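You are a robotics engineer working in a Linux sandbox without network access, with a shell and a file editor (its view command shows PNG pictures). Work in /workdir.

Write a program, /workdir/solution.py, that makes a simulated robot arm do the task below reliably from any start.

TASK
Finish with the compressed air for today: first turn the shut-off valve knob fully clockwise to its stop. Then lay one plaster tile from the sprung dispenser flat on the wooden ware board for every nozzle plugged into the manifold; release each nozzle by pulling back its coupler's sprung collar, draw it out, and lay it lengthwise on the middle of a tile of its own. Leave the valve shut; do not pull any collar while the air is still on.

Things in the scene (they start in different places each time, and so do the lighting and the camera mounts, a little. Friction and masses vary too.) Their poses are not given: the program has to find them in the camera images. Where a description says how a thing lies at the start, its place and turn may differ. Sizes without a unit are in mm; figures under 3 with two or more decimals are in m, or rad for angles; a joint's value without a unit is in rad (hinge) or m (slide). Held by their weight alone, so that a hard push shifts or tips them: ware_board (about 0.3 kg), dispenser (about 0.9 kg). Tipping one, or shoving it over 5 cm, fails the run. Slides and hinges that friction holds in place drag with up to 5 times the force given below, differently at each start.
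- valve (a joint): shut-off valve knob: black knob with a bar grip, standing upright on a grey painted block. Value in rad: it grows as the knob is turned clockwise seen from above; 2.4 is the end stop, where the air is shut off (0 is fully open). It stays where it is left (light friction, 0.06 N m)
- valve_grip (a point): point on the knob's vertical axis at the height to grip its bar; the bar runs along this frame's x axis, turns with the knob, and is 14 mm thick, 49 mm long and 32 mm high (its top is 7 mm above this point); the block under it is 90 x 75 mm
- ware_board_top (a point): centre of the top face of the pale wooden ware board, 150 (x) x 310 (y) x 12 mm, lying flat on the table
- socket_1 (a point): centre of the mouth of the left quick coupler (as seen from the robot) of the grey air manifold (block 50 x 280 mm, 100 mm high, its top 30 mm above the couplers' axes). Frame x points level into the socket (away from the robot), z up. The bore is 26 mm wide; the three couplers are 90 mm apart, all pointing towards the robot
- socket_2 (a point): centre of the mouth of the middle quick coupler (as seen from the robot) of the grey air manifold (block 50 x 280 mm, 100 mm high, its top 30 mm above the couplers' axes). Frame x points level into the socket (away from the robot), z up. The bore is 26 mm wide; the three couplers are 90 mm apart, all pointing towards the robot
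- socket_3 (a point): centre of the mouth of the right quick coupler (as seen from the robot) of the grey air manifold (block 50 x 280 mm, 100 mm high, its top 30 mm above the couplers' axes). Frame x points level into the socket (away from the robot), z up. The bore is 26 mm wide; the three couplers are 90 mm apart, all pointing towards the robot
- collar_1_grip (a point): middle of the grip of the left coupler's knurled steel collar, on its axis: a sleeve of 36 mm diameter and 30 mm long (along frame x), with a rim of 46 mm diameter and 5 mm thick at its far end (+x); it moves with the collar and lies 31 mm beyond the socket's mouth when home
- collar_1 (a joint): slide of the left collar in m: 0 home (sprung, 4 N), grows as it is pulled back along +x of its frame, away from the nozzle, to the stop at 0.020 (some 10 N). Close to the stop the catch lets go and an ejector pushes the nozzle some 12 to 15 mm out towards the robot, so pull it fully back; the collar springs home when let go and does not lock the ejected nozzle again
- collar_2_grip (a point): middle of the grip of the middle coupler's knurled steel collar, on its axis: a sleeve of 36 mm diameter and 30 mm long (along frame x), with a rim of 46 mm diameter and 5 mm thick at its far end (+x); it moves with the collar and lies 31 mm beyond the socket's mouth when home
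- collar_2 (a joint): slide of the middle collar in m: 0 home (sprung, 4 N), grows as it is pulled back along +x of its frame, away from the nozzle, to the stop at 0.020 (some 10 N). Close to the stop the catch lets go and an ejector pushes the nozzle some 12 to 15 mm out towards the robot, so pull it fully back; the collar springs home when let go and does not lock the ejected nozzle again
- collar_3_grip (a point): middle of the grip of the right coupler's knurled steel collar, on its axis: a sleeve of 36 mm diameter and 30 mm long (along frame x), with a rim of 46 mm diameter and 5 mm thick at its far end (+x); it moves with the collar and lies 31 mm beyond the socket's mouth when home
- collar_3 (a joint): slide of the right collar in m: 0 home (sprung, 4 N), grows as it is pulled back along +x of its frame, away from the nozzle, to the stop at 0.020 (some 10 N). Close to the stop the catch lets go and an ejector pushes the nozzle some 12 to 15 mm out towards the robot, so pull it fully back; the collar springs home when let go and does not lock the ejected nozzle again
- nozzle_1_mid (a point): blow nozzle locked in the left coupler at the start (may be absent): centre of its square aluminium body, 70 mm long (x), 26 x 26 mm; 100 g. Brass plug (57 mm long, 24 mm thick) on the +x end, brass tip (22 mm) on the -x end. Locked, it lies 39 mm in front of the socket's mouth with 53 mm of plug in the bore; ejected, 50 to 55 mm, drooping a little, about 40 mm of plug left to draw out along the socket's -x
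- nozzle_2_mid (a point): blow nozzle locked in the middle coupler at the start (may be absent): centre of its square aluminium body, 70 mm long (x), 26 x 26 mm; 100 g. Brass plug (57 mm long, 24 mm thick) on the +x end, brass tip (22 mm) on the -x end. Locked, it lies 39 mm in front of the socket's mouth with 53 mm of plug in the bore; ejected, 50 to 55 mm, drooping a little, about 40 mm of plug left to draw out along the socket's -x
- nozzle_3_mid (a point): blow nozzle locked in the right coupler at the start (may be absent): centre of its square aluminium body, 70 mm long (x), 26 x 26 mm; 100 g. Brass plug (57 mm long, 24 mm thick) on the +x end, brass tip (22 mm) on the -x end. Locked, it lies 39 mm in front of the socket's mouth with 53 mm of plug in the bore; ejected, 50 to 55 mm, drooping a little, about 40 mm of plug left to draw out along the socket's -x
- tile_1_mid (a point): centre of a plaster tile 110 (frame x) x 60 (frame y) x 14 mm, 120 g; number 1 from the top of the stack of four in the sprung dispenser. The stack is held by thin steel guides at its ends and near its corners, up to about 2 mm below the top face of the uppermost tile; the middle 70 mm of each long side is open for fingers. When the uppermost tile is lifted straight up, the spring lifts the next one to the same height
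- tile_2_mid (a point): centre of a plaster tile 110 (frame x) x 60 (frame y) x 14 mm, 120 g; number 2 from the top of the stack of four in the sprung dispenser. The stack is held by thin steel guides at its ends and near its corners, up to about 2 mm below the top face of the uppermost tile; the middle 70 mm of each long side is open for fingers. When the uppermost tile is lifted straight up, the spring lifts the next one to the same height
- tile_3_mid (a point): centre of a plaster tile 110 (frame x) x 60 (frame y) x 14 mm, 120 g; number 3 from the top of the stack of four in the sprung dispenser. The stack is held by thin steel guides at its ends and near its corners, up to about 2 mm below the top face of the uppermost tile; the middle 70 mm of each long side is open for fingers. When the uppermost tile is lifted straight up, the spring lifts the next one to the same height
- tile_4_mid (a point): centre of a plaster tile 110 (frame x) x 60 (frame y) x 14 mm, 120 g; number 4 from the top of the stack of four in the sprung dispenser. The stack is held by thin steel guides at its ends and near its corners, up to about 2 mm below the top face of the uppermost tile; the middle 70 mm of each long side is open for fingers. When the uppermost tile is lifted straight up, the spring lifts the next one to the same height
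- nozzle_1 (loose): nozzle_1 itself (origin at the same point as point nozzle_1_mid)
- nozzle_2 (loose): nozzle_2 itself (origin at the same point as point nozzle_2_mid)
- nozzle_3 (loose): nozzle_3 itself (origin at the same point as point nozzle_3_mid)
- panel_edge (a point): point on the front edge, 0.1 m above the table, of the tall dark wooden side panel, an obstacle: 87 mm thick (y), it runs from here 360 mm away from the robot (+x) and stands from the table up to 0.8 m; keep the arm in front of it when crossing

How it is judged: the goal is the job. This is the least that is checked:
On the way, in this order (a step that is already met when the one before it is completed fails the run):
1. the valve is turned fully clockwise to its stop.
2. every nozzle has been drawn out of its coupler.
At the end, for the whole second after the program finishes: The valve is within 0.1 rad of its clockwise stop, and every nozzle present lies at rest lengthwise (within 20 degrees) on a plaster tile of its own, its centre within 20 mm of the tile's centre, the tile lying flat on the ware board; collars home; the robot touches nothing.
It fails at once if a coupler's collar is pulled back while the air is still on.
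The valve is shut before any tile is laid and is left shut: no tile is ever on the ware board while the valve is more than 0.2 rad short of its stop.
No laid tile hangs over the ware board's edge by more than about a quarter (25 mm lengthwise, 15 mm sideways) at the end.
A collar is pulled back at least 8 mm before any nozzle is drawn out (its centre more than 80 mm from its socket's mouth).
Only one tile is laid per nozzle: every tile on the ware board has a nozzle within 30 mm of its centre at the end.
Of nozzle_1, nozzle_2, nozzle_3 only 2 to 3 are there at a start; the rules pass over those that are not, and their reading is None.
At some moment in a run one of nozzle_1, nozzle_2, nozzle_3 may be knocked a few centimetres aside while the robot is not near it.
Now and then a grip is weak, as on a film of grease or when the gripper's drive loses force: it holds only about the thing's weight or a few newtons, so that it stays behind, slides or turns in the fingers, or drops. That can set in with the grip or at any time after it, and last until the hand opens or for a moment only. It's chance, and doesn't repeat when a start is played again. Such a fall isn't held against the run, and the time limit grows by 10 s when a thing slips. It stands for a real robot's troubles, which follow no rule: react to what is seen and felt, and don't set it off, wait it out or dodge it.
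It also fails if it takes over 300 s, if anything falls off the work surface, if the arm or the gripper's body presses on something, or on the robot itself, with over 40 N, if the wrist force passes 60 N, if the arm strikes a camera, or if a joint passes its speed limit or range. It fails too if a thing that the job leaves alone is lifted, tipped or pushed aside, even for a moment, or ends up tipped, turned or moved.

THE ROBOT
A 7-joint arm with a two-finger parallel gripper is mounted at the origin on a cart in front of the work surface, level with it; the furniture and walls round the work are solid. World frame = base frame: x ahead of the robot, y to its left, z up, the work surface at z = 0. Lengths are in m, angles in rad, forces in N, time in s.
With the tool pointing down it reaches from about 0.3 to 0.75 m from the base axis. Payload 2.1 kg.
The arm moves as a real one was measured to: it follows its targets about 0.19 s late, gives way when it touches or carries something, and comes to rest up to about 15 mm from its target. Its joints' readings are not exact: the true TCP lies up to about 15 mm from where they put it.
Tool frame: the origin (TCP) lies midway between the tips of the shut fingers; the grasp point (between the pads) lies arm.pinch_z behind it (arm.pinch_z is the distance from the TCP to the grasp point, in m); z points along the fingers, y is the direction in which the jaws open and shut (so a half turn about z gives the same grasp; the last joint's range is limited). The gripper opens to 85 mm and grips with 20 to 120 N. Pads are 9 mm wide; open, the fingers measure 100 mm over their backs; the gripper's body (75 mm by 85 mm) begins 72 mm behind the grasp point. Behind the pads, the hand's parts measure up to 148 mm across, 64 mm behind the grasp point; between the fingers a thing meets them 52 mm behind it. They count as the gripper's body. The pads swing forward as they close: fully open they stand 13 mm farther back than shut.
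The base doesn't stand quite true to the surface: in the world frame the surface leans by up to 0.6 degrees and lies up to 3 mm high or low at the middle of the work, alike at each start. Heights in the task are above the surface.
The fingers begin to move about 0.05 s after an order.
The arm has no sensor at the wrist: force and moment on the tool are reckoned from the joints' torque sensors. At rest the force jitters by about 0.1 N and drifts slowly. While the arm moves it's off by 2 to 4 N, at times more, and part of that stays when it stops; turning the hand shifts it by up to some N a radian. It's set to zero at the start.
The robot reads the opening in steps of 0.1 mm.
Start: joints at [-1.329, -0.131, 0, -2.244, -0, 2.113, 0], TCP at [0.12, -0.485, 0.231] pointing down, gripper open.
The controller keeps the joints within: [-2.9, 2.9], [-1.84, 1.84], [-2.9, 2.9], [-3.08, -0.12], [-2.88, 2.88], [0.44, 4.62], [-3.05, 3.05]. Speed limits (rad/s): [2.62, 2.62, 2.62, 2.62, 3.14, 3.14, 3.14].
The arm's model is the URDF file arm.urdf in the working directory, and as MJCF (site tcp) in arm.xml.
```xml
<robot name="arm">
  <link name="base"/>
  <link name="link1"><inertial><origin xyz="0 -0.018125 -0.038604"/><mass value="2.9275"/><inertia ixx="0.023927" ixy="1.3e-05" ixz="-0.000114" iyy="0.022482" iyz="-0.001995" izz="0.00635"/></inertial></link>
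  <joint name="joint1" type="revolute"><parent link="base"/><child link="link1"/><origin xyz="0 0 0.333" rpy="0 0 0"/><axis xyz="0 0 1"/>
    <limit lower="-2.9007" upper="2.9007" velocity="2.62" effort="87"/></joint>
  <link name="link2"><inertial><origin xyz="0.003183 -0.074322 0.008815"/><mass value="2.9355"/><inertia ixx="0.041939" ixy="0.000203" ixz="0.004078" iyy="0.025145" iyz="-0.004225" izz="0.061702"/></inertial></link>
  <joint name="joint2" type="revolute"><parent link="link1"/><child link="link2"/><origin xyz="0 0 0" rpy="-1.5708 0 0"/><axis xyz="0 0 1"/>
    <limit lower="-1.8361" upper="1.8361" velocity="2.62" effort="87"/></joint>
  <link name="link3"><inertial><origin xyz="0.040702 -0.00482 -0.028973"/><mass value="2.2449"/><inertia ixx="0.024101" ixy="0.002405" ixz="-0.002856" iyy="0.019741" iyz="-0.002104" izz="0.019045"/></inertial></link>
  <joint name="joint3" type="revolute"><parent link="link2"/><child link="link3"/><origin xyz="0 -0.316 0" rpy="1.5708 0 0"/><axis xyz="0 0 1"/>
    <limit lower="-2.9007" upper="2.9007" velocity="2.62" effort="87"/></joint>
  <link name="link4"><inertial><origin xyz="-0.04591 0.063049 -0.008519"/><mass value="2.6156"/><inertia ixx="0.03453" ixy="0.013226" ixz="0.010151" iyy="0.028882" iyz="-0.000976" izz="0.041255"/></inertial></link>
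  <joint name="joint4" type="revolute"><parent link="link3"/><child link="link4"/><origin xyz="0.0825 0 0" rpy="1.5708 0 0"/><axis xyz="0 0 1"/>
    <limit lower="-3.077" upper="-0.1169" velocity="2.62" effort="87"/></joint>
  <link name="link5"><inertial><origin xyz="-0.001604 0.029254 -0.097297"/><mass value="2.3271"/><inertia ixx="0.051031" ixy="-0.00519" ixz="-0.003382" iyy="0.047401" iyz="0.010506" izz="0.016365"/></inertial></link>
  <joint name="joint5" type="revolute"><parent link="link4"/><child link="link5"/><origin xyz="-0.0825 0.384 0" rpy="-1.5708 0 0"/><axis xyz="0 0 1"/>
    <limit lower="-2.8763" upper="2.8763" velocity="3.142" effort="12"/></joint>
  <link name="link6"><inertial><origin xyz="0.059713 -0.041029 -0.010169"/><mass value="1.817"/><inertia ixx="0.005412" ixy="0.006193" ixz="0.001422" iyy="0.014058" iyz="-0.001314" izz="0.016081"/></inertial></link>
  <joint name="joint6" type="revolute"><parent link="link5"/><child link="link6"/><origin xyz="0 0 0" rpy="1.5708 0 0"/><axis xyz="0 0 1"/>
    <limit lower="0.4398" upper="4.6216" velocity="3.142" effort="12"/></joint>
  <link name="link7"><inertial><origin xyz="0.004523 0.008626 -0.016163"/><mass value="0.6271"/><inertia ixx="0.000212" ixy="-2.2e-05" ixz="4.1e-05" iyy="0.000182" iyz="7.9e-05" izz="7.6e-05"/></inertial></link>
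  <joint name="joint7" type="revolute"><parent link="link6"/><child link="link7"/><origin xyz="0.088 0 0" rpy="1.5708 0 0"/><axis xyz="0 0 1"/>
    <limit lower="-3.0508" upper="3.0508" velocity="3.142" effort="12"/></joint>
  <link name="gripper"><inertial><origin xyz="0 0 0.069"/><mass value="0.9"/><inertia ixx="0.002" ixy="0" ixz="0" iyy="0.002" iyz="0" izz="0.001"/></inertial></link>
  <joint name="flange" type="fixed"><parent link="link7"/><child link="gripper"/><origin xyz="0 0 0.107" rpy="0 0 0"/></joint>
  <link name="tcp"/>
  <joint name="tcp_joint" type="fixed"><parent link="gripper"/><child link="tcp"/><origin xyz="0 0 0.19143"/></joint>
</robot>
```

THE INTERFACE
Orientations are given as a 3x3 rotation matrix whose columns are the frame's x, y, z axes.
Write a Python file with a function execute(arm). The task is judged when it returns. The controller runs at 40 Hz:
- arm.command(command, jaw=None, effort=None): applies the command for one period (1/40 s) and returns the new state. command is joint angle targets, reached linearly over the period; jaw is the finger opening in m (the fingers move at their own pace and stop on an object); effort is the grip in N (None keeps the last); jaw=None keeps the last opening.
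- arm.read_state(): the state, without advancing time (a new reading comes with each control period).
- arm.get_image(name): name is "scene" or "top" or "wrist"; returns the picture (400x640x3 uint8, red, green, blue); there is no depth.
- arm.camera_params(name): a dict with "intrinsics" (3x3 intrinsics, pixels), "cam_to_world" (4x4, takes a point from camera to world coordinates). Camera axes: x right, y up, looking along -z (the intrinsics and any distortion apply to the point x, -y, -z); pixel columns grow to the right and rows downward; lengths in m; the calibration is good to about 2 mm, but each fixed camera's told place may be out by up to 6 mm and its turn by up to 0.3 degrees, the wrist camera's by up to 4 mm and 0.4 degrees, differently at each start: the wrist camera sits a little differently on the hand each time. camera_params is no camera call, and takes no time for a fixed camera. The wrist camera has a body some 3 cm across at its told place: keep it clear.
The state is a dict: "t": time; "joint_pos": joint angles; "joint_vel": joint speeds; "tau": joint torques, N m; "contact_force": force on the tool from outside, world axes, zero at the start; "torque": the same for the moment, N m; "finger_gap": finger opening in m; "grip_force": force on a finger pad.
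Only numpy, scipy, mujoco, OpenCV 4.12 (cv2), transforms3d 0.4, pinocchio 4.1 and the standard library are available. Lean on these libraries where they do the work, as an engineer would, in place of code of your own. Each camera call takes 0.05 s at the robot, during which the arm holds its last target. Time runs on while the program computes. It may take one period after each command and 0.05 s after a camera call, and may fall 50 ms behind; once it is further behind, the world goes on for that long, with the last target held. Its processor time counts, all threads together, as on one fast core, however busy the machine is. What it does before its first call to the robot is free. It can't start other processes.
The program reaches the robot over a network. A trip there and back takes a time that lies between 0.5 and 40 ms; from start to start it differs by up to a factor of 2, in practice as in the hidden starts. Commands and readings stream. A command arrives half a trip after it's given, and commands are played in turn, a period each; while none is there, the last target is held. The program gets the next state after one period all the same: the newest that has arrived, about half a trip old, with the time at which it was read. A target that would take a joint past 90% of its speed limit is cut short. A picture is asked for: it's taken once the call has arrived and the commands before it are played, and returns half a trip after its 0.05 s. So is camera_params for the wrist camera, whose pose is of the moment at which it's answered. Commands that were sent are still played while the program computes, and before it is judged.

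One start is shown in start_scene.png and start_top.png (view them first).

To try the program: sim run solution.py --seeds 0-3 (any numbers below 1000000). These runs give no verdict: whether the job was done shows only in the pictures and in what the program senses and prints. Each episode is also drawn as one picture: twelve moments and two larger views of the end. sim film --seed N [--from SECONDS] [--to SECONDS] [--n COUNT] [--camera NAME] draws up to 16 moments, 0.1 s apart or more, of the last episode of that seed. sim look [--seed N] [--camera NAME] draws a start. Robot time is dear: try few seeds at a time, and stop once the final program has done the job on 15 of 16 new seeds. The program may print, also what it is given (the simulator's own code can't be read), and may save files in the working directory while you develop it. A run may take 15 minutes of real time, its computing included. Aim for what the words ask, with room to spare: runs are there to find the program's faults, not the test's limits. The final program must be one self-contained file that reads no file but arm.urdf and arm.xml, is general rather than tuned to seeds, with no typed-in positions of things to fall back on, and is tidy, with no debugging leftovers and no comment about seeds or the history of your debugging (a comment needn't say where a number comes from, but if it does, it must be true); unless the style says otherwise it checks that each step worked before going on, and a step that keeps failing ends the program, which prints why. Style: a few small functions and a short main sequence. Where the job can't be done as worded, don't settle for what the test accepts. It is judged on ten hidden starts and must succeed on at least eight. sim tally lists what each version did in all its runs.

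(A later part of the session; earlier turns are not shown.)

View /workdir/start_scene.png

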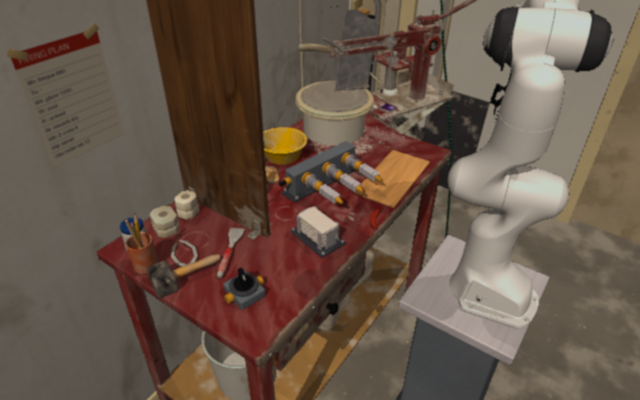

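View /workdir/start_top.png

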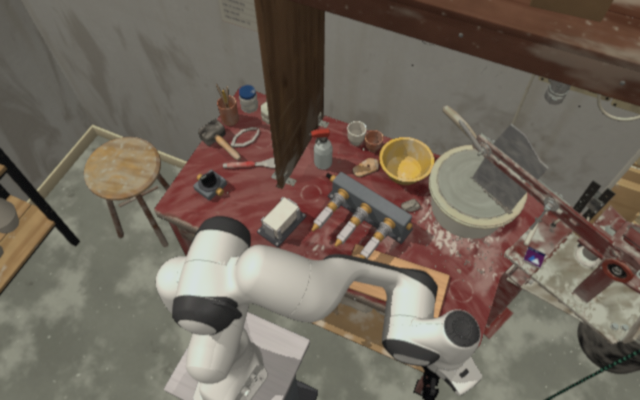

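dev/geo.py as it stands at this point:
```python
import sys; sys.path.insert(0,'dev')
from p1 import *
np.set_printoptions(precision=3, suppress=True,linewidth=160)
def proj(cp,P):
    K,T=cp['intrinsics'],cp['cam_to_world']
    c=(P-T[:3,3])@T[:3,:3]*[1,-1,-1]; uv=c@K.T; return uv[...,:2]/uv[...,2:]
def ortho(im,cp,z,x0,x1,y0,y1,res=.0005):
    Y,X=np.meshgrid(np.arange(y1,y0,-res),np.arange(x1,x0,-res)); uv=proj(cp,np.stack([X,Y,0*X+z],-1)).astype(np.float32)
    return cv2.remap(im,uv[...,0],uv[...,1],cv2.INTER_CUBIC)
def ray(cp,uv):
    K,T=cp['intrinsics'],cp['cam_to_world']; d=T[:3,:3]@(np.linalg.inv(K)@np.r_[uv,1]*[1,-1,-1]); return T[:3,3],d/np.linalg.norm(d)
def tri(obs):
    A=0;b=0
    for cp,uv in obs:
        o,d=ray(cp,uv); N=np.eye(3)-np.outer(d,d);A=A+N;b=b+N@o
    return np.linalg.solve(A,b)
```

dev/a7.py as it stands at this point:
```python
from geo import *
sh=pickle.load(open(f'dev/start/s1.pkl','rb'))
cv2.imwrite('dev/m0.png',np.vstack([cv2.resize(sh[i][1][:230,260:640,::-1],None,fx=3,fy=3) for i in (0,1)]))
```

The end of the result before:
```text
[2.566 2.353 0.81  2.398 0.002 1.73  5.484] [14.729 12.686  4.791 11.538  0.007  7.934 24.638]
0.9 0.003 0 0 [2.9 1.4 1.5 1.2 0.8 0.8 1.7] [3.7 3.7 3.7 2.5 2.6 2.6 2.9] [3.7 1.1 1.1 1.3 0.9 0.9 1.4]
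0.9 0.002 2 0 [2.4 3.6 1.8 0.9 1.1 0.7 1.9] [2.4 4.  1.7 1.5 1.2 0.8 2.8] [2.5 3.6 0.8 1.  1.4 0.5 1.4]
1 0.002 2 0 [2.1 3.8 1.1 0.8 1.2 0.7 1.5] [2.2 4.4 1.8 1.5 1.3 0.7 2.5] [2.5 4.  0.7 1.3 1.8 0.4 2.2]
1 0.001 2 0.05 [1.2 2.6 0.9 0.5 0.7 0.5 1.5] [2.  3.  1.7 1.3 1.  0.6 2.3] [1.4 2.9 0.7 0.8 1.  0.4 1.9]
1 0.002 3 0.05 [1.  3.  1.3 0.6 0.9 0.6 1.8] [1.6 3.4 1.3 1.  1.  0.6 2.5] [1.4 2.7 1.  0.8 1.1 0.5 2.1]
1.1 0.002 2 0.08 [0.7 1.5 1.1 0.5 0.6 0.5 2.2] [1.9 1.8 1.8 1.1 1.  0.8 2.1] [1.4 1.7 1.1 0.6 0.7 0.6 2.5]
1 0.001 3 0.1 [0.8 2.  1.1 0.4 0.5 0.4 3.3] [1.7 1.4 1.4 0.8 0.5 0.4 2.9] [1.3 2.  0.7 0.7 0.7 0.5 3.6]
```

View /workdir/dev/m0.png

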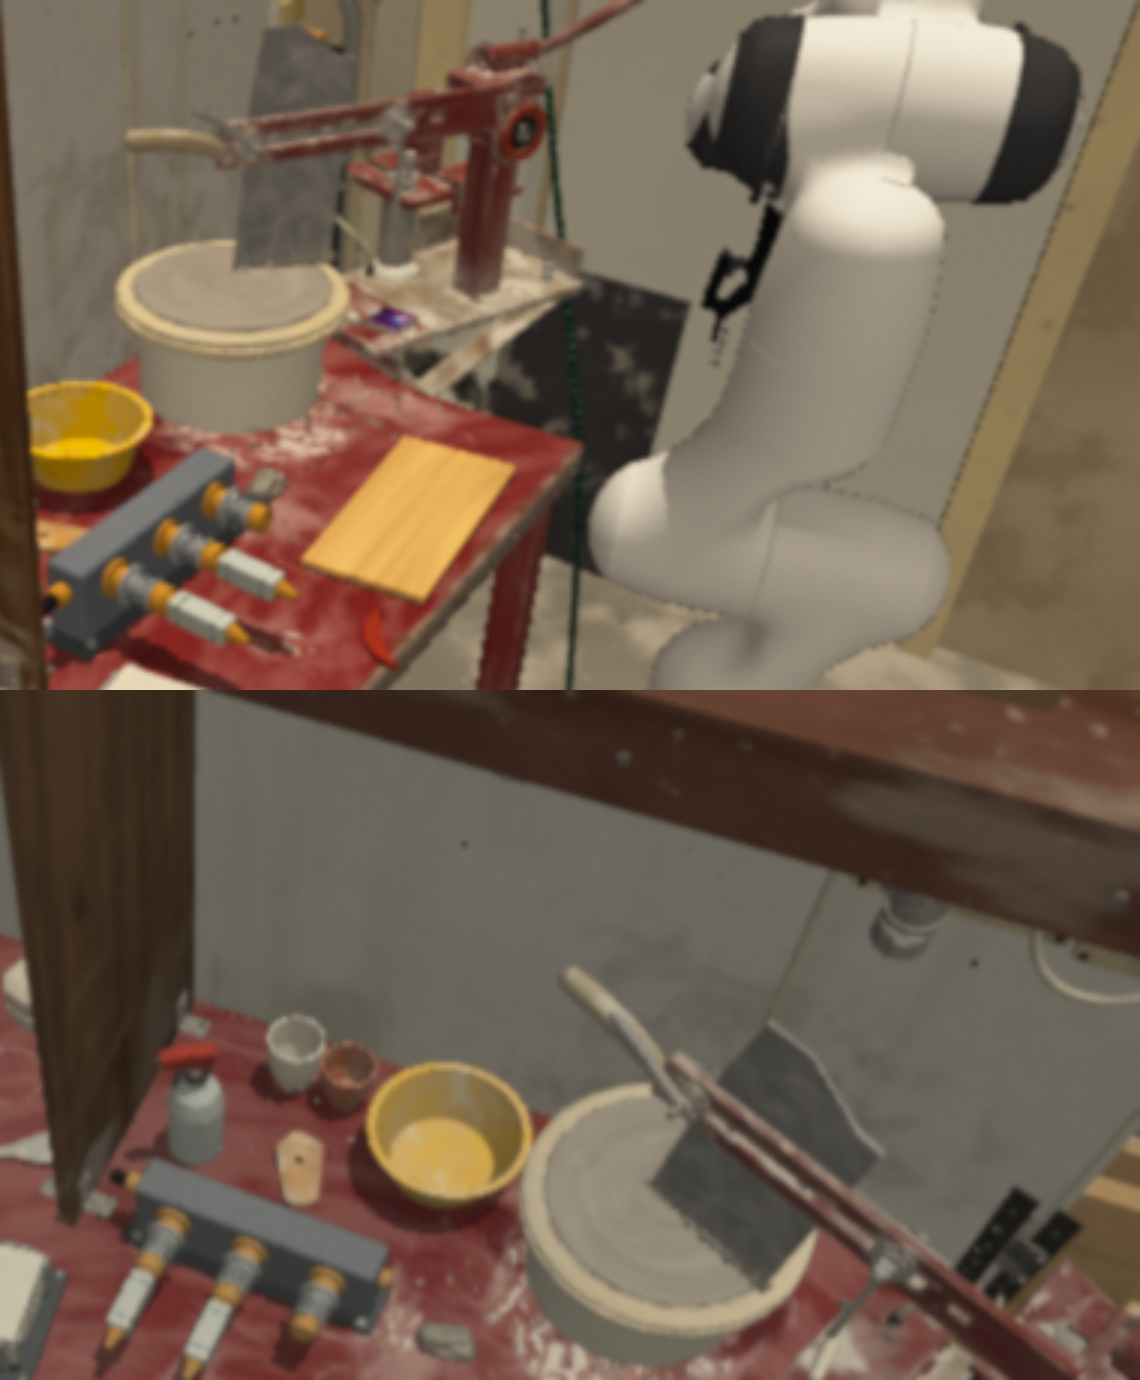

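```bash
cd /workdir; cat > dev/a7.py <<'E'
from geo import *
sh=pickle.load(open(f'dev/start/s1.pkl','rb'))
f=lambda a,b:tri([(sh[0][2],np.array([260+a[0]/3,a[1]/3])),(sh[1][2],np.array([260+b[0]/3,(b[1]-690)/3]))])
print('lever',f((128,140),(570,975)),'fork',f((235,150),(690,1105)),'joint',f((397,125),(890,1265)),'rim centre',f((232,290),(672,1200)))
print('wheel',f((522,130),(1075,1505)))
for k in (0,1):
  log,shots=pickle.load(open(f'dev/p1_{k}.pkl','rb'))
E
python dev/a7.py
```

```text
lever [ 0.803 -0.279  0.395] fork [ 0.746 -0.421  0.349] joint [ 0.643 -0.625  0.345] rim centre [ 0.768 -0.449  0.157]
wheel [ 0.537 -0.827  0.289]
```

```bash
cd /workdir; cat > solution.py <<'E'
"""Shut the air valve, then lay every nozzle on a plaster tile of its own on the ware board.

The fixed cameras give a rough layout; each thing is measured again with the wrist camera from
just above it, which cancels the error of the joint readings. A pose is [x, y, z, yaw].
"""
import itertools
from collections import deque

import cv2
import mujoco
import numpy as np
from scipy.optimize import least_squares
from scipy.spatial.transform import Rotation

cv2.setNumThreads(1)
MM = 0.001
TRIES = 4


class Failure(Exception):
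    """The job cannot go on."""


class Mishap(Exception):
    """One attempt went wrong; the step may be tried again."""


# ---------------------------------------------------------------- shapes
# A model is a list of convex parts, each (colour, corner points); sizes are given in mm.

def box(x, y, z):
    return MM * np.array(list(itertools.product(x, y, z)), float)


def rod(axis, ends, radii, centre=(0, 0, 0)):
    angle = np.linspace(0, 2 * np.pi, 20, endpoint=False)
    rings = [np.c_[0 * angle + end, r * np.cos(angle), r * np.sin(angle)] for end, r in zip(ends, radii)]
    return MM * (np.roll(np.vstack(rings), axis, axis=1) + centre)


def moved(model, x, y):
    return [(colour, points + [x, y, 0]) for colour, points in model]


LANES = (-0.09, 0.0, 0.09)  # the couplers along the manifold, right to left
LOCKED, EJECTED, COLLAR = -0.039, -0.052, 0.031  # along a lane, from the socket's mouth
BOARD = [("wood", box((-75, 75), (-155, 155), (-12, 0)))]
TILE = [("pale", box((-55, 55), (-30, 30), (-14, 0)))]
TILE_TOP = [("pale", box((-55, 55), (-30, 30), (0,)))]
STACK = [("pale", box((-55, 55), (-30, 30), (-50, 0))), ("grey", box((-66, 66), (-44, 44), (-78, -70)))]
NOZZLE_FRONT = [("pale", box((-35, 35), (-13, 13), (-13, 13))), ("brass", rod(0, (-57, -35), (3.5, 10)))]
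NOZZLE = NOZZLE_FRONT + [("brass", rod(0, (35, 92), (12, 12)))]
COUPLER = [("brass", rod(0, (0, 16), (16, 16))), ("grey", rod(0, (16, 46), (18, 18))),
           ("grey", rod(0, (43, 48), (23, 23))), ("brass", rod(0, (48, 70), (16, 16))),
           ("brass", rod(0, (70, 76), (22, 22)))]
COUPLERS = [part for lane in LANES for part in moved(COUPLER, 0, lane)]
MANIFOLD = COUPLERS + [("grey", box((76, 126), (-140, 140), (-70, 30)))]
VALVE = [("grey", box((-45, 45), (-37.5, 37.5), (-74, -44))), ("dark", rod(2, (-42, -32), (27, 27))),
         ("brass", rod(1, (37.5, 54), (11, 11), (0, 0, -59))),
         ("brass", rod(1, (-54, -37.5), (11, 11), (0, 0, -59)))]
POINTER = [("pale", box((2, 22), (-1.7, 1.7), (0,))), ("dark", box((-24.5, 24.5), (-7, 7), (-32, 0)))]
OPEN_PADS = [("dark", box((-4.5, 4.5), (y,), (-60, -16.5))) for y in (-42.7, 42.7)]  # tool frame


def spin(yaw):
    return Rotation.from_euler("z", yaw).as_matrix()


def to_world(pose, points):
    return np.asarray(points) @ spin(pose[3]).T + pose[:3]


def to_local(pose, points):
    return (np.asarray(points) - pose[:3]) @ spin(pose[3])


def offset(pose, x=0.0, y=0.0, z=0.0):
    return np.r_[to_world(pose, [x, y, z]), pose[3]]


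def at_height(pose, z):
    return np.r_[pose[:2], z, pose[3]]


def wrap(angle, period):
    return (angle + period / 2) % period - period / 2


def ramp(value, low, high):
    return np.clip((value - low) / (high - low), 0, 1)


# ---------------------------------------------------------------- vision

class View:
    """A calibrated picture with soft colour masks; colour ratios are little changed by shadows."""

    def __init__(self, image, intrinsics, cam_to_world):
        self.rgb = image.astype(np.float32)
        self.eye = cam_to_world[:3, 3]
        self.lens = intrinsics @ (cam_to_world[:3, :3] * [1, -1, -1]).T
        r, g, b = cv2.split(cv2.GaussianBlur(self.rgb, (0, 0), 0.7) + 8)
        red, yellow = np.log(r / g), np.log(g / b)
        neutral = ramp(red, 0.35, 0.15) * ramp(yellow, 0.3, 0.18)
        self.masks = dict(
            grey=neutral * ramp(g, 40, 65),
            pale=neutral * ramp(g, 80, 150),
            dark=ramp(np.maximum(r, g), 80, 50) * ramp(red, 0.45, 0.25),
            wood=ramp(yellow, 0.15, 0.28) * ramp(r, 80, 120),
            brass=ramp(yellow, 0.2, 0.55) * ramp(r, 70, 110),
            brown=ramp(yellow, 0.1, 0.2) * ramp(r, 130, 100))

    def project(self, points):
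        rays = (points - self.eye) @ self.lens.T
        return rays[..., :2] / rays[..., 2:]

    def far_to_near(self, model, pose):
        return sorted(model, key=lambda part: -np.linalg.norm(to_world(pose, part[1].mean(0)) - self.eye))

    def hide(self, model, pose):
        """Blank out a thing that is already accounted for."""
        for colour, points in model:
            cv2.fillConvexPoly(self.masks[colour], cv2.convexHull(np.int32(self.project(to_world(pose, points)))), 0)


def sample(layer, pixels):
    return cv2.remap(layer, np.float32(pixels), None, cv2.INTER_LINEAR)


def stencils(view, model, pose, half, step):
    """For each colour, weights that reward it inside the model's outline and punish it just outside."""
    colours = sorted({colour for colour, _ in model})
    label = np.full((2 * half + 1,) * 2, -1, np.int8)
    for colour, points in view.far_to_near(model, pose):
        rays = to_world(pose, points) - view.eye
        flat = view.eye[:2] + rays[:, :2] * (pose[2] - view.eye[2]) / rays[:, 2:] - pose[:2]
        cv2.fillConvexPoly(label, cv2.convexHull(np.int32(16 * (flat / step + half))), colours.index(colour), shift=4)
    for i, colour in enumerate(colours):
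        inside = np.float32(label == i)
        ring = cv2.dilate(inside, np.ones((7, 7))) - inside
        yield colour, (inside / max(inside.sum(), 1) - ring / max(ring.sum(), 1)) / len(colours)


def search(views, model, guess, reach, turn, step=0.002):
    """Best template match at the guess's height, within reach and turn of it: (pose, score up to 1)."""
    half = int(1.2 * max(np.linalg.norm(points, axis=1).max() for _, points in model) / step) + 4
    nx, ny = (np.broadcast_to(reach, 2) / step).astype(int)
    x, y = np.meshgrid(np.arange(-nx - half, nx + half + 1), np.arange(-ny - half, ny + half + 1))
    turns = np.linspace(-turn, turn, 2 * int(turn / 0.09) + 1)
    score = np.zeros((len(turns), 2 * ny + 1, 2 * nx + 1))
    for view in views:
        pixels = view.project(guess[:3] + step * np.dstack([x, y, 0 * x]))
        flat = {colour: sample(view.masks[colour], pixels) for colour, _ in model}
        for i, yaw in enumerate(turns):
            for colour, weights in stencils(view, model, guess + [0, 0, 0, yaw], half, step):
                score[i] += cv2.matchTemplate(flat[colour], weights, cv2.TM_CCORR) / len(views)
    i, row, column = np.unravel_index(score.argmax(), score.shape)
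    return guess + [(column - nx) * step, (row - ny) * step, 0, turns[i]], score.max()


def outline(view, model, pose):
    """For each part, points (model frame) and outward pixel normals along its visible outline."""
    covered = np.zeros(view.rgb.shape[:2], np.uint8)
    for colour, points in view.far_to_near(model, pose)[::-1]:
        pixels = view.project(to_world(pose, points))
        hull = cv2.convexHull(np.float32(pixels), returnPoints=False).ravel()
        spots, normals = [], []
        for a, b in zip(hull, np.roll(hull, -1)):
            side = pixels[b] - pixels[a]
            length = np.linalg.norm(side) + 1e-6
            count = int(length / 2) + 1
            spots += [points[a] + (points[b] - points[a]) * (k + 0.5) / count for k in range(count)]
            normals += [[side[1] / length, -side[0] / length]] * count
        spots, normals = np.array(spots), np.array(normals)
        free = sample(covered, view.project(to_world(pose, spots))[None])[0] == 0
        cv2.fillConvexPoly(covered, np.int32(pixels[hull].round()), 1)
        if free.any():
            yield colour, spots[free], normals[free]


def edges(view, model, pose, span):
    """The picture's edges within span pixels of the outline: model points, normals, pixels, strengths."""
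    steps = np.arange(-span - 2, span + 2.1, 0.5)
    found = []
    for colour, spots, normals in outline(view, model, pose):
        start = view.project(to_world(pose, spots))
        lines = start[:, None] + steps[:, None] * normals[:, None]
        rgb, member = sample(view.rgb, lines), sample(view.masks[colour], lines)
        leaving = np.clip(member[:, :-8] - member[:, 8:], 0, 1)
        slope = np.linalg.norm(rgb[:, 2:-6] - rgb[:, 6:-2], axis=2) * np.minimum(leaving, 0.25)
        peak = slope.argmax(1)
        crest = np.maximum(slope - 0.6 * slope.max(1, keepdims=True), 0) + 1e-9
        crest *= abs(np.arange(slope.shape[1]) - peak[:, None]) <= 3
        shift = crest @ steps[4:-4] / crest.sum(1)
        strength = ramp(leaving[np.arange(len(peak)), peak], 0.1, 0.4)
        found.append((spots, normals, start + shift[:, None] * normals, strength))
    return [np.concatenate(column) for column in zip(*found)]


def refine(view, model, guess, slack=(0.02, 0.02, 0.02, 0.3)):
    """Fit the model's outline to the picture's edges; its apparent size gives the height."""
    pose = guess
    for span in (6, 4, 2.5, 2):
        spots, normals, pixels, strength = edges(view, model, pose, span)

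        def misfit(p):
            across = ((view.project(to_world(p, spots)) - pixels) * normals).sum(1)
            return np.r_[strength * across, (p - guess) / slack]

        pose = least_squares(misfit, pose, loss="cauchy", f_scale=span / 4, x_scale=slack).x
    return pose


def locate(view, model, guess, reach=0.035, turn=0.3, least=0.35):
    """The pose of the thing near the guess, or None if nothing there looks like it."""
    pose = refine(view, model, search([view], model, guess, reach, turn)[0])
    return pose if search([view], model, pose, 0.002, 0)[1] > least else None


def find_panel(views):
    """x, y of the front edge of the tall brown volume that both fixed cameras see."""
    grid = np.mgrid[0.4:0.9:0.004, -0.5:0.5:0.004, 0.15:0.45:0.03].transpose(1, 2, 3, 0)
    brown = [sample(view.masks["brown"], view.project(grid.reshape(len(grid), -1, 3))) for view in views]
    solid = np.min([layer.reshape(grid.shape[:3]).mean(2) for layer in brown], axis=0) > 0.5
    count, label, stats, _ = cv2.connectedComponentsWithStats(np.uint8(solid))
    if count < 2:
        raise Failure("the side panel was not found")
    cells = grid[label == 1 + stats[1:, cv2.CC_STAT_AREA].argmax()][:, 0, :2]
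    return cells[cells[:, 0] < cells[:, 0].min() + 0.02].mean(0)


# ---------------------------------------------------------------- the robot

class Robot:
    """Moves the downward-pointing hand, making up for the soft joints' friction and sag."""

    # Fitted to the arm's logged response.
    JOINT_STIFFNESS = np.diag([40, 30, 50, 25, 35, 25, 10])
    FLANGE_STIFFNESS = np.diag([400, 400, 400, 15, 15, 15])
    FRICTION = np.array([0.7, 0.98, 0.6, 0.76, 0.6, 0.76, 0.32])
    SAG = np.array([0, 0, 1.9])
    HAND_ROOM = 0.115  # what the hand and its camera need around the tool axis, 0.19 m above the tips

    def __init__(self, arm):
        self.model = mujoco.MjModel.from_xml_path("arm.xml")
        self.data = mujoco.MjData(self.model)
        self.arm, self.state = arm, arm.read_state()
        self.joints = self.state["joint_pos"].copy()
        self.recent = deque([self.joints] * 8, maxlen=8)
        self.goal = self.pose()
        self.trim, self.push = np.zeros(7), np.zeros(3)
        self.jaw, self.effort, self.held = 0.085, 40, None
        self.panel = self.cruise = None
        self.mount_error = np.zeros(3)

    def forward(self, joints):
        self.data.qpos[:] = joints
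        mujoco.mj_kinematics(self.model, self.data)
        mujoco.mj_comPos(self.model, self.data)
        return self.data.site_xpos[0].copy(), self.data.site_xmat[0].reshape(3, 3).copy()

    def jacobian(self, point):
        jac = np.zeros((6, 7))
        mujoco.mj_jac(self.model, self.data, jac[:3], jac[3:], point, self.model.body("gripper").id)
        return jac

    def pose(self):
        position, axes = self.forward(self.state["joint_pos"])
        return np.r_[position, np.arctan2(axes[1, 0], axes[0, 0])]

    def attitude(self, goal):
        """Pointing down, but leaning away from the panel as far as the hand needs."""
        away = goal[:2] - [max(goal[0], self.panel[0]), self.panel[1]]
        distance = np.linalg.norm(away)
        lean = max(self.HAND_ROOM - distance, 0) / 0.19 * np.array([-away[1], away[0], 0]) / distance
        return Rotation.from_rotvec(lean).as_matrix() @ spin(goal[3]) @ np.diag([1, -1, -1])

    def step(self):
        """One control period towards self.goal, pressing with self.push."""
        axes = self.attitude(self.goal)
        for _ in range(2):
            position, now = self.forward(self.joints)
            error = np.r_[self.goal[:3] - position, Rotation.from_matrix(axes @ now.T).as_rotvec(), -self.joints[2]]
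            tip = self.jacobian(position)
            self.joints = self.joints + np.linalg.solve(np.vstack([tip, np.eye(7)[2]]), error)
        flange = self.jacobian(self.data.body("gripper").xpos)
        stiffness = self.JOINT_STIFFNESS + flange.T @ self.FLANGE_STIFFNESS @ flange
        actual, speed = self.state["joint_pos"], self.state["joint_vel"]
        if abs(self.joints - self.recent[0]).max() < 0.01:
            self.trim = np.clip(self.trim + 0.05 * stiffness @ (self.recent[0] - actual), -self.FRICTION, self.FRICTION)
        else:
            self.trim *= 0.95
        self.recent.append(self.joints)
        torque = (self.FRICTION * np.clip((self.joints - actual - 0.07 * speed) / 0.002, -1, 1)
                  + tip[:3].T @ (self.SAG + self.push) + self.trim)
        self.state = self.arm.command(self.joints + np.linalg.solve(stiffness, torque), self.jaw, self.effort)

    def wait(self, seconds):
        for _ in range(round(40 * seconds)):
            self.step()

    def move(self, goal, speed=0.2, push=(0, 0, 0), limit=20):
        """A smooth straight move. It is given up if the load is lost or the force changes by over limit."""
        start, push_before, force_before = self.goal, self.push, self.state["contact_force"]
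        seconds = 0.45 + max(np.linalg.norm((goal - start)[:3]) / speed, abs(goal[3] - start[3]) / 1.2)
        for u in np.r_[np.linspace(0, 1, round(40 * seconds))[1:], np.ones(8)]:
            u = u ** 3 * (10 - 15 * u + 6 * u * u)
            self.goal, self.push = start + u * (goal - start), push_before + u * (push - push_before)
            self.step()
            if self.held and self.state["finger_gap"] < self.held - 0.008:
                self.halt()
                raise Mishap("the load slipped out of the fingers")
            if np.linalg.norm(self.state["contact_force"] - force_before) > limit:
                self.halt()
                raise Mishap("the hand met something")

    def halt(self):
        """Stop pressing and come to rest where the hand is."""
        start, rest, push = self.goal, self.pose(), self.push
        rest[3] = start[3] + wrap(rest[3] - start[3], 2 * np.pi)
        for u in np.linspace(0.1, 1, 10):
            self.goal, self.push = start + u * (rest - start), (1 - u) * push
            self.step()

    def settle(self, tolerance=0.001):
        for _ in range(40):
            if np.linalg.norm((self.pose() - self.goal)[:3]) < tolerance and abs(self.state["joint_vel"]).max() < 0.008:
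                return
            self.step()

    def travel(self, pose, rise=0.0):
        """Go to above the pose at cruising height plus rise, passing in front of the panel."""
        goal = at_height(pose, self.cruise + rise)
        if self.goal[2] < self.cruise - 0.005:
            self.move(at_height(self.goal, self.cruise), 0.15)
        start, front = self.goal, self.panel[0] - self.HAND_ROOM - 0.01
        line = np.linspace(start, goal, 50)
        risky = (abs(line[:, 1] - self.panel[1]) < self.HAND_ROOM) & (line[:, 0] > front)
        if risky.any() and abs(goal[1] - start[1]) > self.HAND_ROOM:
            for corner in (start, goal):
                if corner[0] > front:
                    self.move(np.r_[front, corner[1:]], 0.25)
        self.move(goal, 0.25)

    def fingers(self, gap, effort=40):
        """Open or close the jaws and wait until they stop; returns the gap."""
        self.jaw, self.effort, self.held = gap, effort, None
        gaps = []
        while len(gaps) < 8 or (abs(gaps[-1] - gaps[-5]) > 0.0003 and len(gaps) < 80):
            self.step()
            gaps.append(self.state["finger_gap"])
        return gaps[-1]

    def grasp(self, pose, width, effort, spare=0.024):
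        """Come down with the tool's centre point to the pose and close on a thing of that width."""
        self.jaw = min(width + spare, 0.085)
        self.move(at_height(pose, self.goal[2]))
        self.move(pose, 0.09, limit=10)
        self.settle()
        gap = self.fingers(0.0, effort)
        self.goal = np.r_[self.pose()[:2], self.goal[2:]]
        if abs(gap - width) > 0.006:
            raise Mishap(f"the fingers closed to {gap / MM:.0f} mm, not {width / MM:.0f} mm")
        self.held = gap

    def let_go(self, spare=0.016):
        """Open the fingers a little and rise to cruising height."""
        self.fingers(min(self.state["finger_gap"] + spare, 0.085))
        self.move(at_height(self.goal, max(self.cruise, self.goal[2])), 0.15, limit=np.inf)
        self.jaw = 0.085

    def view(self, name):
        image, camera = self.arm.get_image(name), self.arm.camera_params(name)
        cam_to_world = camera["cam_to_world"].copy()
        if name == "wrist":
            cam_to_world[:3, 3] += self.forward(self.state["joint_pos"])[1] @ self.mount_error
        return View(image, camera["intrinsics"], cam_to_world)

    def look(self):
        self.settle(0.004)
        return self.view("wrist")

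    def calibrate_wrist_camera(self):
        """Correct the camera's told place by where it sees the open finger pads."""
        image, camera = self.arm.get_image("wrist"), self.arm.camera_params("wrist")
        tool = np.eye(4)
        tool[:3, 3], tool[:3, :3] = self.forward(self.state["joint_pos"])
        view = View(image, camera["intrinsics"], np.linalg.inv(tool) @ camera["cam_to_world"])
        rough, _ = search([view], OPEN_PADS, np.zeros(4), 0.008, 0, 0.0005)
        self.mount_error = -refine(view, OPEN_PADS, rough, (0.005, 0.005, 0.005, 1e-4))[:3]


# ---------------------------------------------------------------- the job

def retry(robot, what, attempt):
    """Run attempt() until it gets through without a mishap."""
    for _ in range(TRIES):
        try:
            return attempt()
        except Mishap as mishap:
            print(f"{what}: {mishap}")
            robot.let_go()
    raise Failure(f"{what} failed {TRIES} times")


def need(pose, name):
    if pose is None:
        raise Mishap(f"the {name} is not where it was expected")
    return pose


class Bench:
    """Where things are, as last seen."""

    def __init__(self, robot):
        views = [robot.view("scene"), robot.view("top")]

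        def find(name, model, height, turn):
            pose, score = search(views, model, np.array([0.5, 0, height, 0]), (0.2, 0.55), turn, 0.004)
            if score < 0.25:
                raise Failure(f"the {name} was not found")
            return pose

        self.panel = find_panel(views)
        self.valve = find("valve", VALVE, 0.074, np.pi / 2)
        self.stack = find("dispenser", STACK, 0.078, np.pi / 2)
        self.manifold = find("manifold", MANIFOLD, 0.07, 0.8)
        self.board = find("ware board", BOARD, 0.012, np.pi / 2)
        self.plugged = []  # lanes that still hold a nozzle
        self.tiles = []  # tiles on the board
        self.loaded = 0  # how many of them have been given a nozzle


def look_at_manifold(robot, bench, lane):
    robot.travel(offset(bench.manifold, COLLAR, lane), 0.01)
    view = robot.look()
    bench.manifold = need(locate(view, COUPLERS, bench.manifold, turn=0.2, least=0.25), "manifold")
    return view


def survey(robot, bench):
    """Measure the board and the manifold from close by, and see which couplers hold a nozzle."""
    robot.travel(bench.board, 0.06)
    bench.board = need(locate(robot.look(), BOARD, bench.board), "ware board")
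    rough = bench.manifold
    view = look_at_manifold(robot, bench, 0)
    robot.panel = bench.panel + (bench.manifold - rough)[:2]
    robot.cruise = bench.manifold[2] + 0.06
    bench.plugged = [lane for lane in LANES
                     if search([view], NOZZLE_FRONT, offset(bench.manifold, LOCKED, lane), 0.006, 0)[1] > 0.35]


def look_at_valve(robot, bench):
    """The direction of the knob's pointer."""
    robot.travel(at_height(bench.valve, 0) * [1, 1, 1, 0], 0.01)
    view = robot.look()
    bench.valve = need(locate(view, VALVE, bench.valve), "valve")
    rough, _ = search([view], POINTER, bench.valve, 0.004, np.pi, 0.0007)
    return refine(view, POINTER, rough, (0.001, 0.001, 0.001, 0.3))[3]


def shut_valve(robot, bench):
    """Turn the knob clockwise until the stop is felt."""
    pointer = look_at_valve(robot, bench)
    grip = np.r_[bench.valve[:2], bench.valve[2] - 0.018, 1.3 + wrap(pointer - 1.3, np.pi)]
    robot.grasp(grip, 0.014, 100, spare=0.03)
    torque_before = robot.state["torque"][2]
    while robot.state["torque"][2] - torque_before < 0.8:
        robot.goal = robot.goal - [0, 0, 0, 0.45 / 40]
        robot.step()
        if robot.state["finger_gap"] > robot.held + 0.006 or grip[3] - robot.goal[3] > 2.8:
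            robot.halt()
            raise Mishap("the knob did not follow the fingers")
    robot.halt()
    robot.let_go(0.03)
    pointer = look_at_valve(robot, bench)


def clear_of_manifold(bench, slot, front, lanes):
    """Whether a tile, its nozzle and the hand at the slot miss the lanes, which begin at x = front."""
    corners = np.mgrid[-0.06:0.1:9j, -0.04:0.04:5j, 0:1].reshape(3, -1).T
    x, y, _ = to_local(bench.manifold, to_world(slot, corners)).T
    return not any(((x > front - 0.01) & (abs(y - lane) < 0.05)).any() for lane in lanes)


def plan_slots(bench):
    """A row of tile places, right to left, as near the board's left end as the manifold allows."""
    count = len(bench.plugged)
    for pitch in (0.095, 0.085, 0.075):
        for first in np.arange(0.11 - pitch * (count - 1), -0.121, -0.005):
            slots = [offset(bench.board, -0.01, first + i * pitch) for i in range(count)]
            if clear_of_manifold(bench, slots[-1], 0, LANES):
                return slots
    raise Failure("the manifold leaves no room for the tiles on the board")


def set_down(robot, pose):
    """Carry the load to the pose, press it lightly onto its support and let go."""
    robot.travel(pose)
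    robot.move(offset(pose, z=0.012), 0.12, limit=10)
    robot.move(offset(pose, z=-0.003), 0.03, limit=10)
    robot.wait(0.2)
    robot.let_go()


def lay_tile(robot, bench, slot):
    robot.travel(bench.stack)
    bench.stack = need(locate(robot.look(), TILE_TOP, bench.stack), "top tile")
    robot.grasp(offset(bench.stack, z=-0.0135), 0.06, 50)
    set_down(robot, offset(slot, z=0.0005))
    bench.tiles.append(need(locate(robot.look(), TILE, offset(slot, z=0.014)), "laid tile"))


def nozzle_in_lane(view, bench, lane):
    """How far along its lane the nozzle lies."""
    pose = need(locate(view, NOZZLE_FRONT, offset(bench.manifold, -0.06, lane), 0.04, 0.1), "nozzle")
    pose = refine(view, NOZZLE_FRONT, at_height(pose, bench.manifold[2]), (0.02, 0.02, 1e-4, 0.3))
    return to_local(bench.manifold, pose[:3])[0]


def release_nozzle(robot, bench, lane):
    """Pull the collar back to its stop and see that the nozzle is ejected; returns where it lies."""
    look_at_manifold(robot, bench, lane)
    robot.grasp(offset(bench.manifold, COLLAR, lane, -0.012), 0.036, 60)
    home = robot.goal
    robot.move(offset(home, 0.028), 0.04, push=spin(home[3]) @ [12, 0, 0], limit=35)
    robot.move(home, 0.06, limit=35)
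    robot.let_go()
    along = nozzle_in_lane(robot.look(), bench, lane)
    if along > (LOCKED + EJECTED) / 2:
        raise Mishap("the nozzle is still locked")
    return along


def draw_nozzle(robot, bench, lane, along):
    robot.grasp(offset(bench.manifold, along, lane, -0.009), 0.026, 60)
    robot.move(offset(robot.goal, -0.112 - along), 0.05)
    robot.look()


def lay_nozzle(robot, tile):
    set_down(robot, offset(tile, z=0.004))
    locate(robot.look(), NOZZLE, offset(tile, z=0.013))


def execute(arm):
    robot = Robot(arm)
    try:
        robot.calibrate_wrist_camera()
        bench = Bench(robot)
        robot.panel, robot.cruise = bench.panel, bench.manifold[2] + 0.07
        retry(robot, "surveying the bench", lambda: survey(robot, bench))
        slots = plan_slots(bench)
        retry(robot, "shutting the valve", lambda: shut_valve(robot, bench))
        while bench.plugged:
            while slots and clear_of_manifold(bench, slots[0], -0.11, bench.plugged):
                retry(robot, "laying a tile", lambda: lay_tile(robot, bench, slots[0]))
                slots.pop(0)
            lane = bench.plugged[0]
            along = retry(robot, "releasing a nozzle", lambda: release_nozzle(robot, bench, lane))
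            draw_nozzle(robot, bench, lane, along)
            bench.plugged.pop(0)
            lay_nozzle(robot, bench.tiles[bench.loaded])
            bench.loaded += 1
    except Failure as failure:
        print(f"Stopped: {failure}")
E
cat > dev/hook.py <<'E'

# ======================= development logging (appended to a copy of the solution) =======================
import pickle as _pk, traceback as _tb
np.set_printoptions(precision=4, suppress=True, linewidth=170)
_L=dict(steps=[],views=[],fits=[]); _R=[None]
_names={id(v):k for k,v in list(globals().items()) if k.isupper() and isinstance(v,list)}
def _t(): return '%6.1f'%_R[0].state['t']
def _wrapm(cls,name,after):
    f=getattr(cls,name)
    def g(self,*a,**k):
        r=f(self,*a,**k); after(self,r,*a,**k); return r
    setattr(cls,name,g)
_wrapm(Robot,'__init__',lambda s,r,a:_R.__setitem__(0,s))
_wrapm(Robot,'step',lambda s,r:_L['steps'].append((s.goal,s.state,s.joints,s.jaw,s.held)))
_wrapm(View,'__init__',lambda s,r,*a:(setattr(s,'n',len(_L['views'])),_L['views'].append(a+(_R[0].state['t'],))))
_wrapm(Robot,'calibrate_wrist_camera',lambda s,r:print('mount',s.mount_error*1000))
_wrapm(Bench,'__init__',lambda s,r,a:print('rough',s.panel,s.valve,s.stack,s.manifold,s.board))
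_VERB=True
_wrapm(Robot,'fingers',lambda s,r,*a,**k:_VERB and print(_t(),'  fingers',a,'%.1f'%(r*1000),'err',((s.pose()-s.goal)*1000).round(1),'z %.4f'%s.pose()[2],'F',s.state['contact_force'].round(1)))
_ref=refine
def refine(view,model,guess,*a,**k):
    p=_ref(view,model,guess,*a,**k); _L['fits'].append((view.n,model,p)); return p
_loc=locate
def locate(view,model,guess,*a,**k):
    p=_loc(view,model,guess,*a,**k); q=_L['fits'][-1][2]
    print(_t(),'v%d'%view.n,_names.get(id(model),'?'),q,'d',((q-guess)*1000).round(1),'score %.2f'%search([view],model,q,.002,0)[1],'NONE' if p is None else ''); return p
_lav=look_at_valve
def look_at_valve(r,b):
    p=_lav(r,b); print(_t(),'valve reading',p,'rel',wrap(p-b.valve[3],2*np.pi)); return p
_ps=plan_slots
def plan_slots(b):
    s=_ps(b); print('plugged',b.plugged,'slots',[to_local(b.board,x[:3])[1].round(3) for x in s]); return s
_ex=execute
def execute(arm):
    tag='%05d'%(abs(arm.camera_params('scene')['cam_to_world'][:3,3].sum())*1e6%1e5); print('tag',tag)
    try: _ex(arm)
    except Exception: print(_tb.format_exc())
    print(_t(),'end')
    _pk.dump(_L,open(f'dev/log/{tag}.pkl','wb'))
E
mkdir -p dev/log; cat > dev/go.sh <<'E'
#!/bin/bash
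# usage: go.sh seeds [extra hook]
cd /workdir; cat solution.py dev/hook.py $2 > dev/logged.py; sim run dev/logged.py --seeds $1 > dev/last.txt; cat dev/last.txt >> dev/all.txt
python - <<'P'
import re,os
t=open('/workdir/dev/last.txt').read()
for s,tag in re.findall(r'seed (\d+):.*?tag (\d+)',t,re.S):
    if os.path.exists(f'/workdir/dev/log/{tag}.pkl'): os.rename(f'/workdir/dev/log/{tag}.pkl',f'/workdir/dev/log/s{s}.pkl')
P
cat dev/last.txt
E
chmod +x dev/go.sh
cat > dev/show.py <<'E'
import sys,pickle; sys.path.insert(0,'.')
from solution import *
def overlay(L,i,k=1.5,crop=(60,340,110,510)):
    a=L['views'][i];v=View(*a[:3]);im=cv2.resize(a[0][...,::-1],None,fx=k,fy=k,interpolation=cv2.INTER_CUBIC)
    for n,m,p in L['fits']:
        if n==i:
            for c,sp,_ in outline(v,m,p):
                for x in v.project(to_world(p,sp)): cv2.circle(im,tuple(np.int32((x+.5)*k)),0,(255,0,0) if c in('wood','brass') else (0,200,0),-1)
    im=im[int(crop[0]*k):int(crop[1]*k),int(crop[2]*k):int(crop[3]*k)].copy()
    cv2.putText(im,f'v{i} t={a[3]:.1f}',(5,18),0,.6,(0,255,255),2); return im
def sheet(ims,w=3):
    ims=ims+[0*ims[0]]*(-len(ims)%w); cv2.imwrite('dev/m0.png',np.vstack([np.hstack(ims[r:r+w]) for r in range(0,len(ims),w)]))
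if __name__=='__main__':
    L=pickle.load(open(f'dev/log/s{sys.argv[1]}.pkl','rb'))
    idx=[int(x) for x in sys.argv[2:]] or range(3,len(L['views']))
    sheet([overlay(L,i,1.25,(30,350,110,510)) for i in idx],4) if len(idx)>6 else sheet([overlay(L,i,1.5,(0,400,0,640)) for i in idx],2)
E
time dev/go.sh 1; python dev/show.py 1
```

View /workdir/dev/m0.png

```text
seed 1: ran (63.48 s, 0.97 s of it while the program computed)
  peaks (forces smoothed over 0.04 s; joint_speed as a share of its limit): {'wrist_N': 19.74, 'joint_speed': 0.57}
  printed:
    tag 23437
    mount [-1.3622 -1.6667  2.6415]
    rough [0.5953 0.169 ] [ 0.44    0.324   0.074  -0.3696] [0.448  0.164  0.078  0.1848] [ 0.524 -0.052  0.07   0.   ] [ 0.44   -0.332   0.012   0.0924]
       2.9 v3 BOARD [ 0.4417 -0.355   0.0199  0.0895] d [  1.7 -23.    7.9  -2.9] score 0.91 
       4.9 v4 COUPLERS [ 0.5341 -0.0659  0.0763 -0.0208] d [ 10.1 -13.9   6.3 -20.8] score 0.56 
    plugged [0.0, 0.09] slots [np.float64(0.015), np.float64(0.11)]
       8.2 v5 VALVE [ 0.4532  0.3284  0.0696 -0.2936] d [13.2  4.4 -4.4 76. ] score 0.74 
       8.2 valve reading 2.171849819430725 rel 2.465462149667374
      13.3   fingers (0.0, 100) 10.4 err [-3.6 -2.   0.1  0.3] z 0.0517 F [-8.4  2.4  3.8]
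      18.1   fingers (0.040449,) 40.5 err [ 0.2 -0.5 -0.6 -2.8] z 0.0511 F [0.7 4.7 0.3]
      20.4 v6 VALVE [ 0.4537  0.3281  0.068  -0.287 ] d [ 0.5 -0.3 -1.5  6.6] score 0.74 
      20.4 valve reading 0.4942041209722788 rel 0.7811907341943329
      22.1 v7 TILE_TOP [0.4607 0.1611 0.0777 0.133 ] d [ 12.7  -2.9  -0.3 -51.8] score 0.63 
      24.8   fingers (0.0, 50) 57.1 err [0.3 0.3 0.3 1.4] z 0.0645 F [ 0.7  4.6 -0.1]
    laying a tile: the hand met something
      31.4   fingers (0.07314699999999999,) 73.1 err [ 0.1 -0.1  0.2 -0. ] z 0.0218 F [1.  2.8 0.2]
      35.5 v8 TILE_TOP [0.4609 0.161  0.0772 0.1364] d [ 0.2 -0.2 -0.4  3.4] score 0.61 
      38.2   fingers (0.0, 50) 57.1 err [-0.2  0.4 -0.3 -0.9] z 0.0635 F [1.3 4.6 0.1]
    laying a tile: the load slipped out of the fingers
      39.3   fingers (0.016,) 16.0 err [-0.5 -0.2  0.5 -0. ] z 0.0854 F [ 1.8  3.8 -0.8]
      40.9 v9 TILE_TOP [0.4608 0.1603 0.0773 0.1339] d [-0.  -0.7  0.1 -2.5] score 0.62 
      43.6   fingers (0.0, 50) 57.1 err [-0.1  0.6 -0.2  0.7] z 0.0636 F [0.6 5.5 0.1]
    laying a tile: the hand met something
      49.1   fingers (0.07314699999999999,) 73.1 err [ 0.1 -0.1 -0.2 -0. ] z 0.0348 F [1.  2.9 0.9]
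      53.0 v10 TILE_TOP [0.4608 0.1608 0.0773 0.1345] d [ 0.   0.5 -0.   0.6] score 0.61 
      55.6   fingers (0.0, 50) 57.0 err [ 0.1  0.  -0.2  0.6] z 0.0636 F [1.1 4.8 0.1]
    laying a tile: the hand met something
      61.0   fingers (0.072631,) 72.6 err [ 0.3 -0.2 -0.6  0.4] z 0.0516 F [ 0.4  4.1 -0.4]
    Stopped: laying a tile failed 4 times
      62.2 end
seed 1 drawn, picture: /workdir/pics/film_24_1.png
1 run

real	2m30.960s
user	0m0.062s
sys	0m0.040s
```

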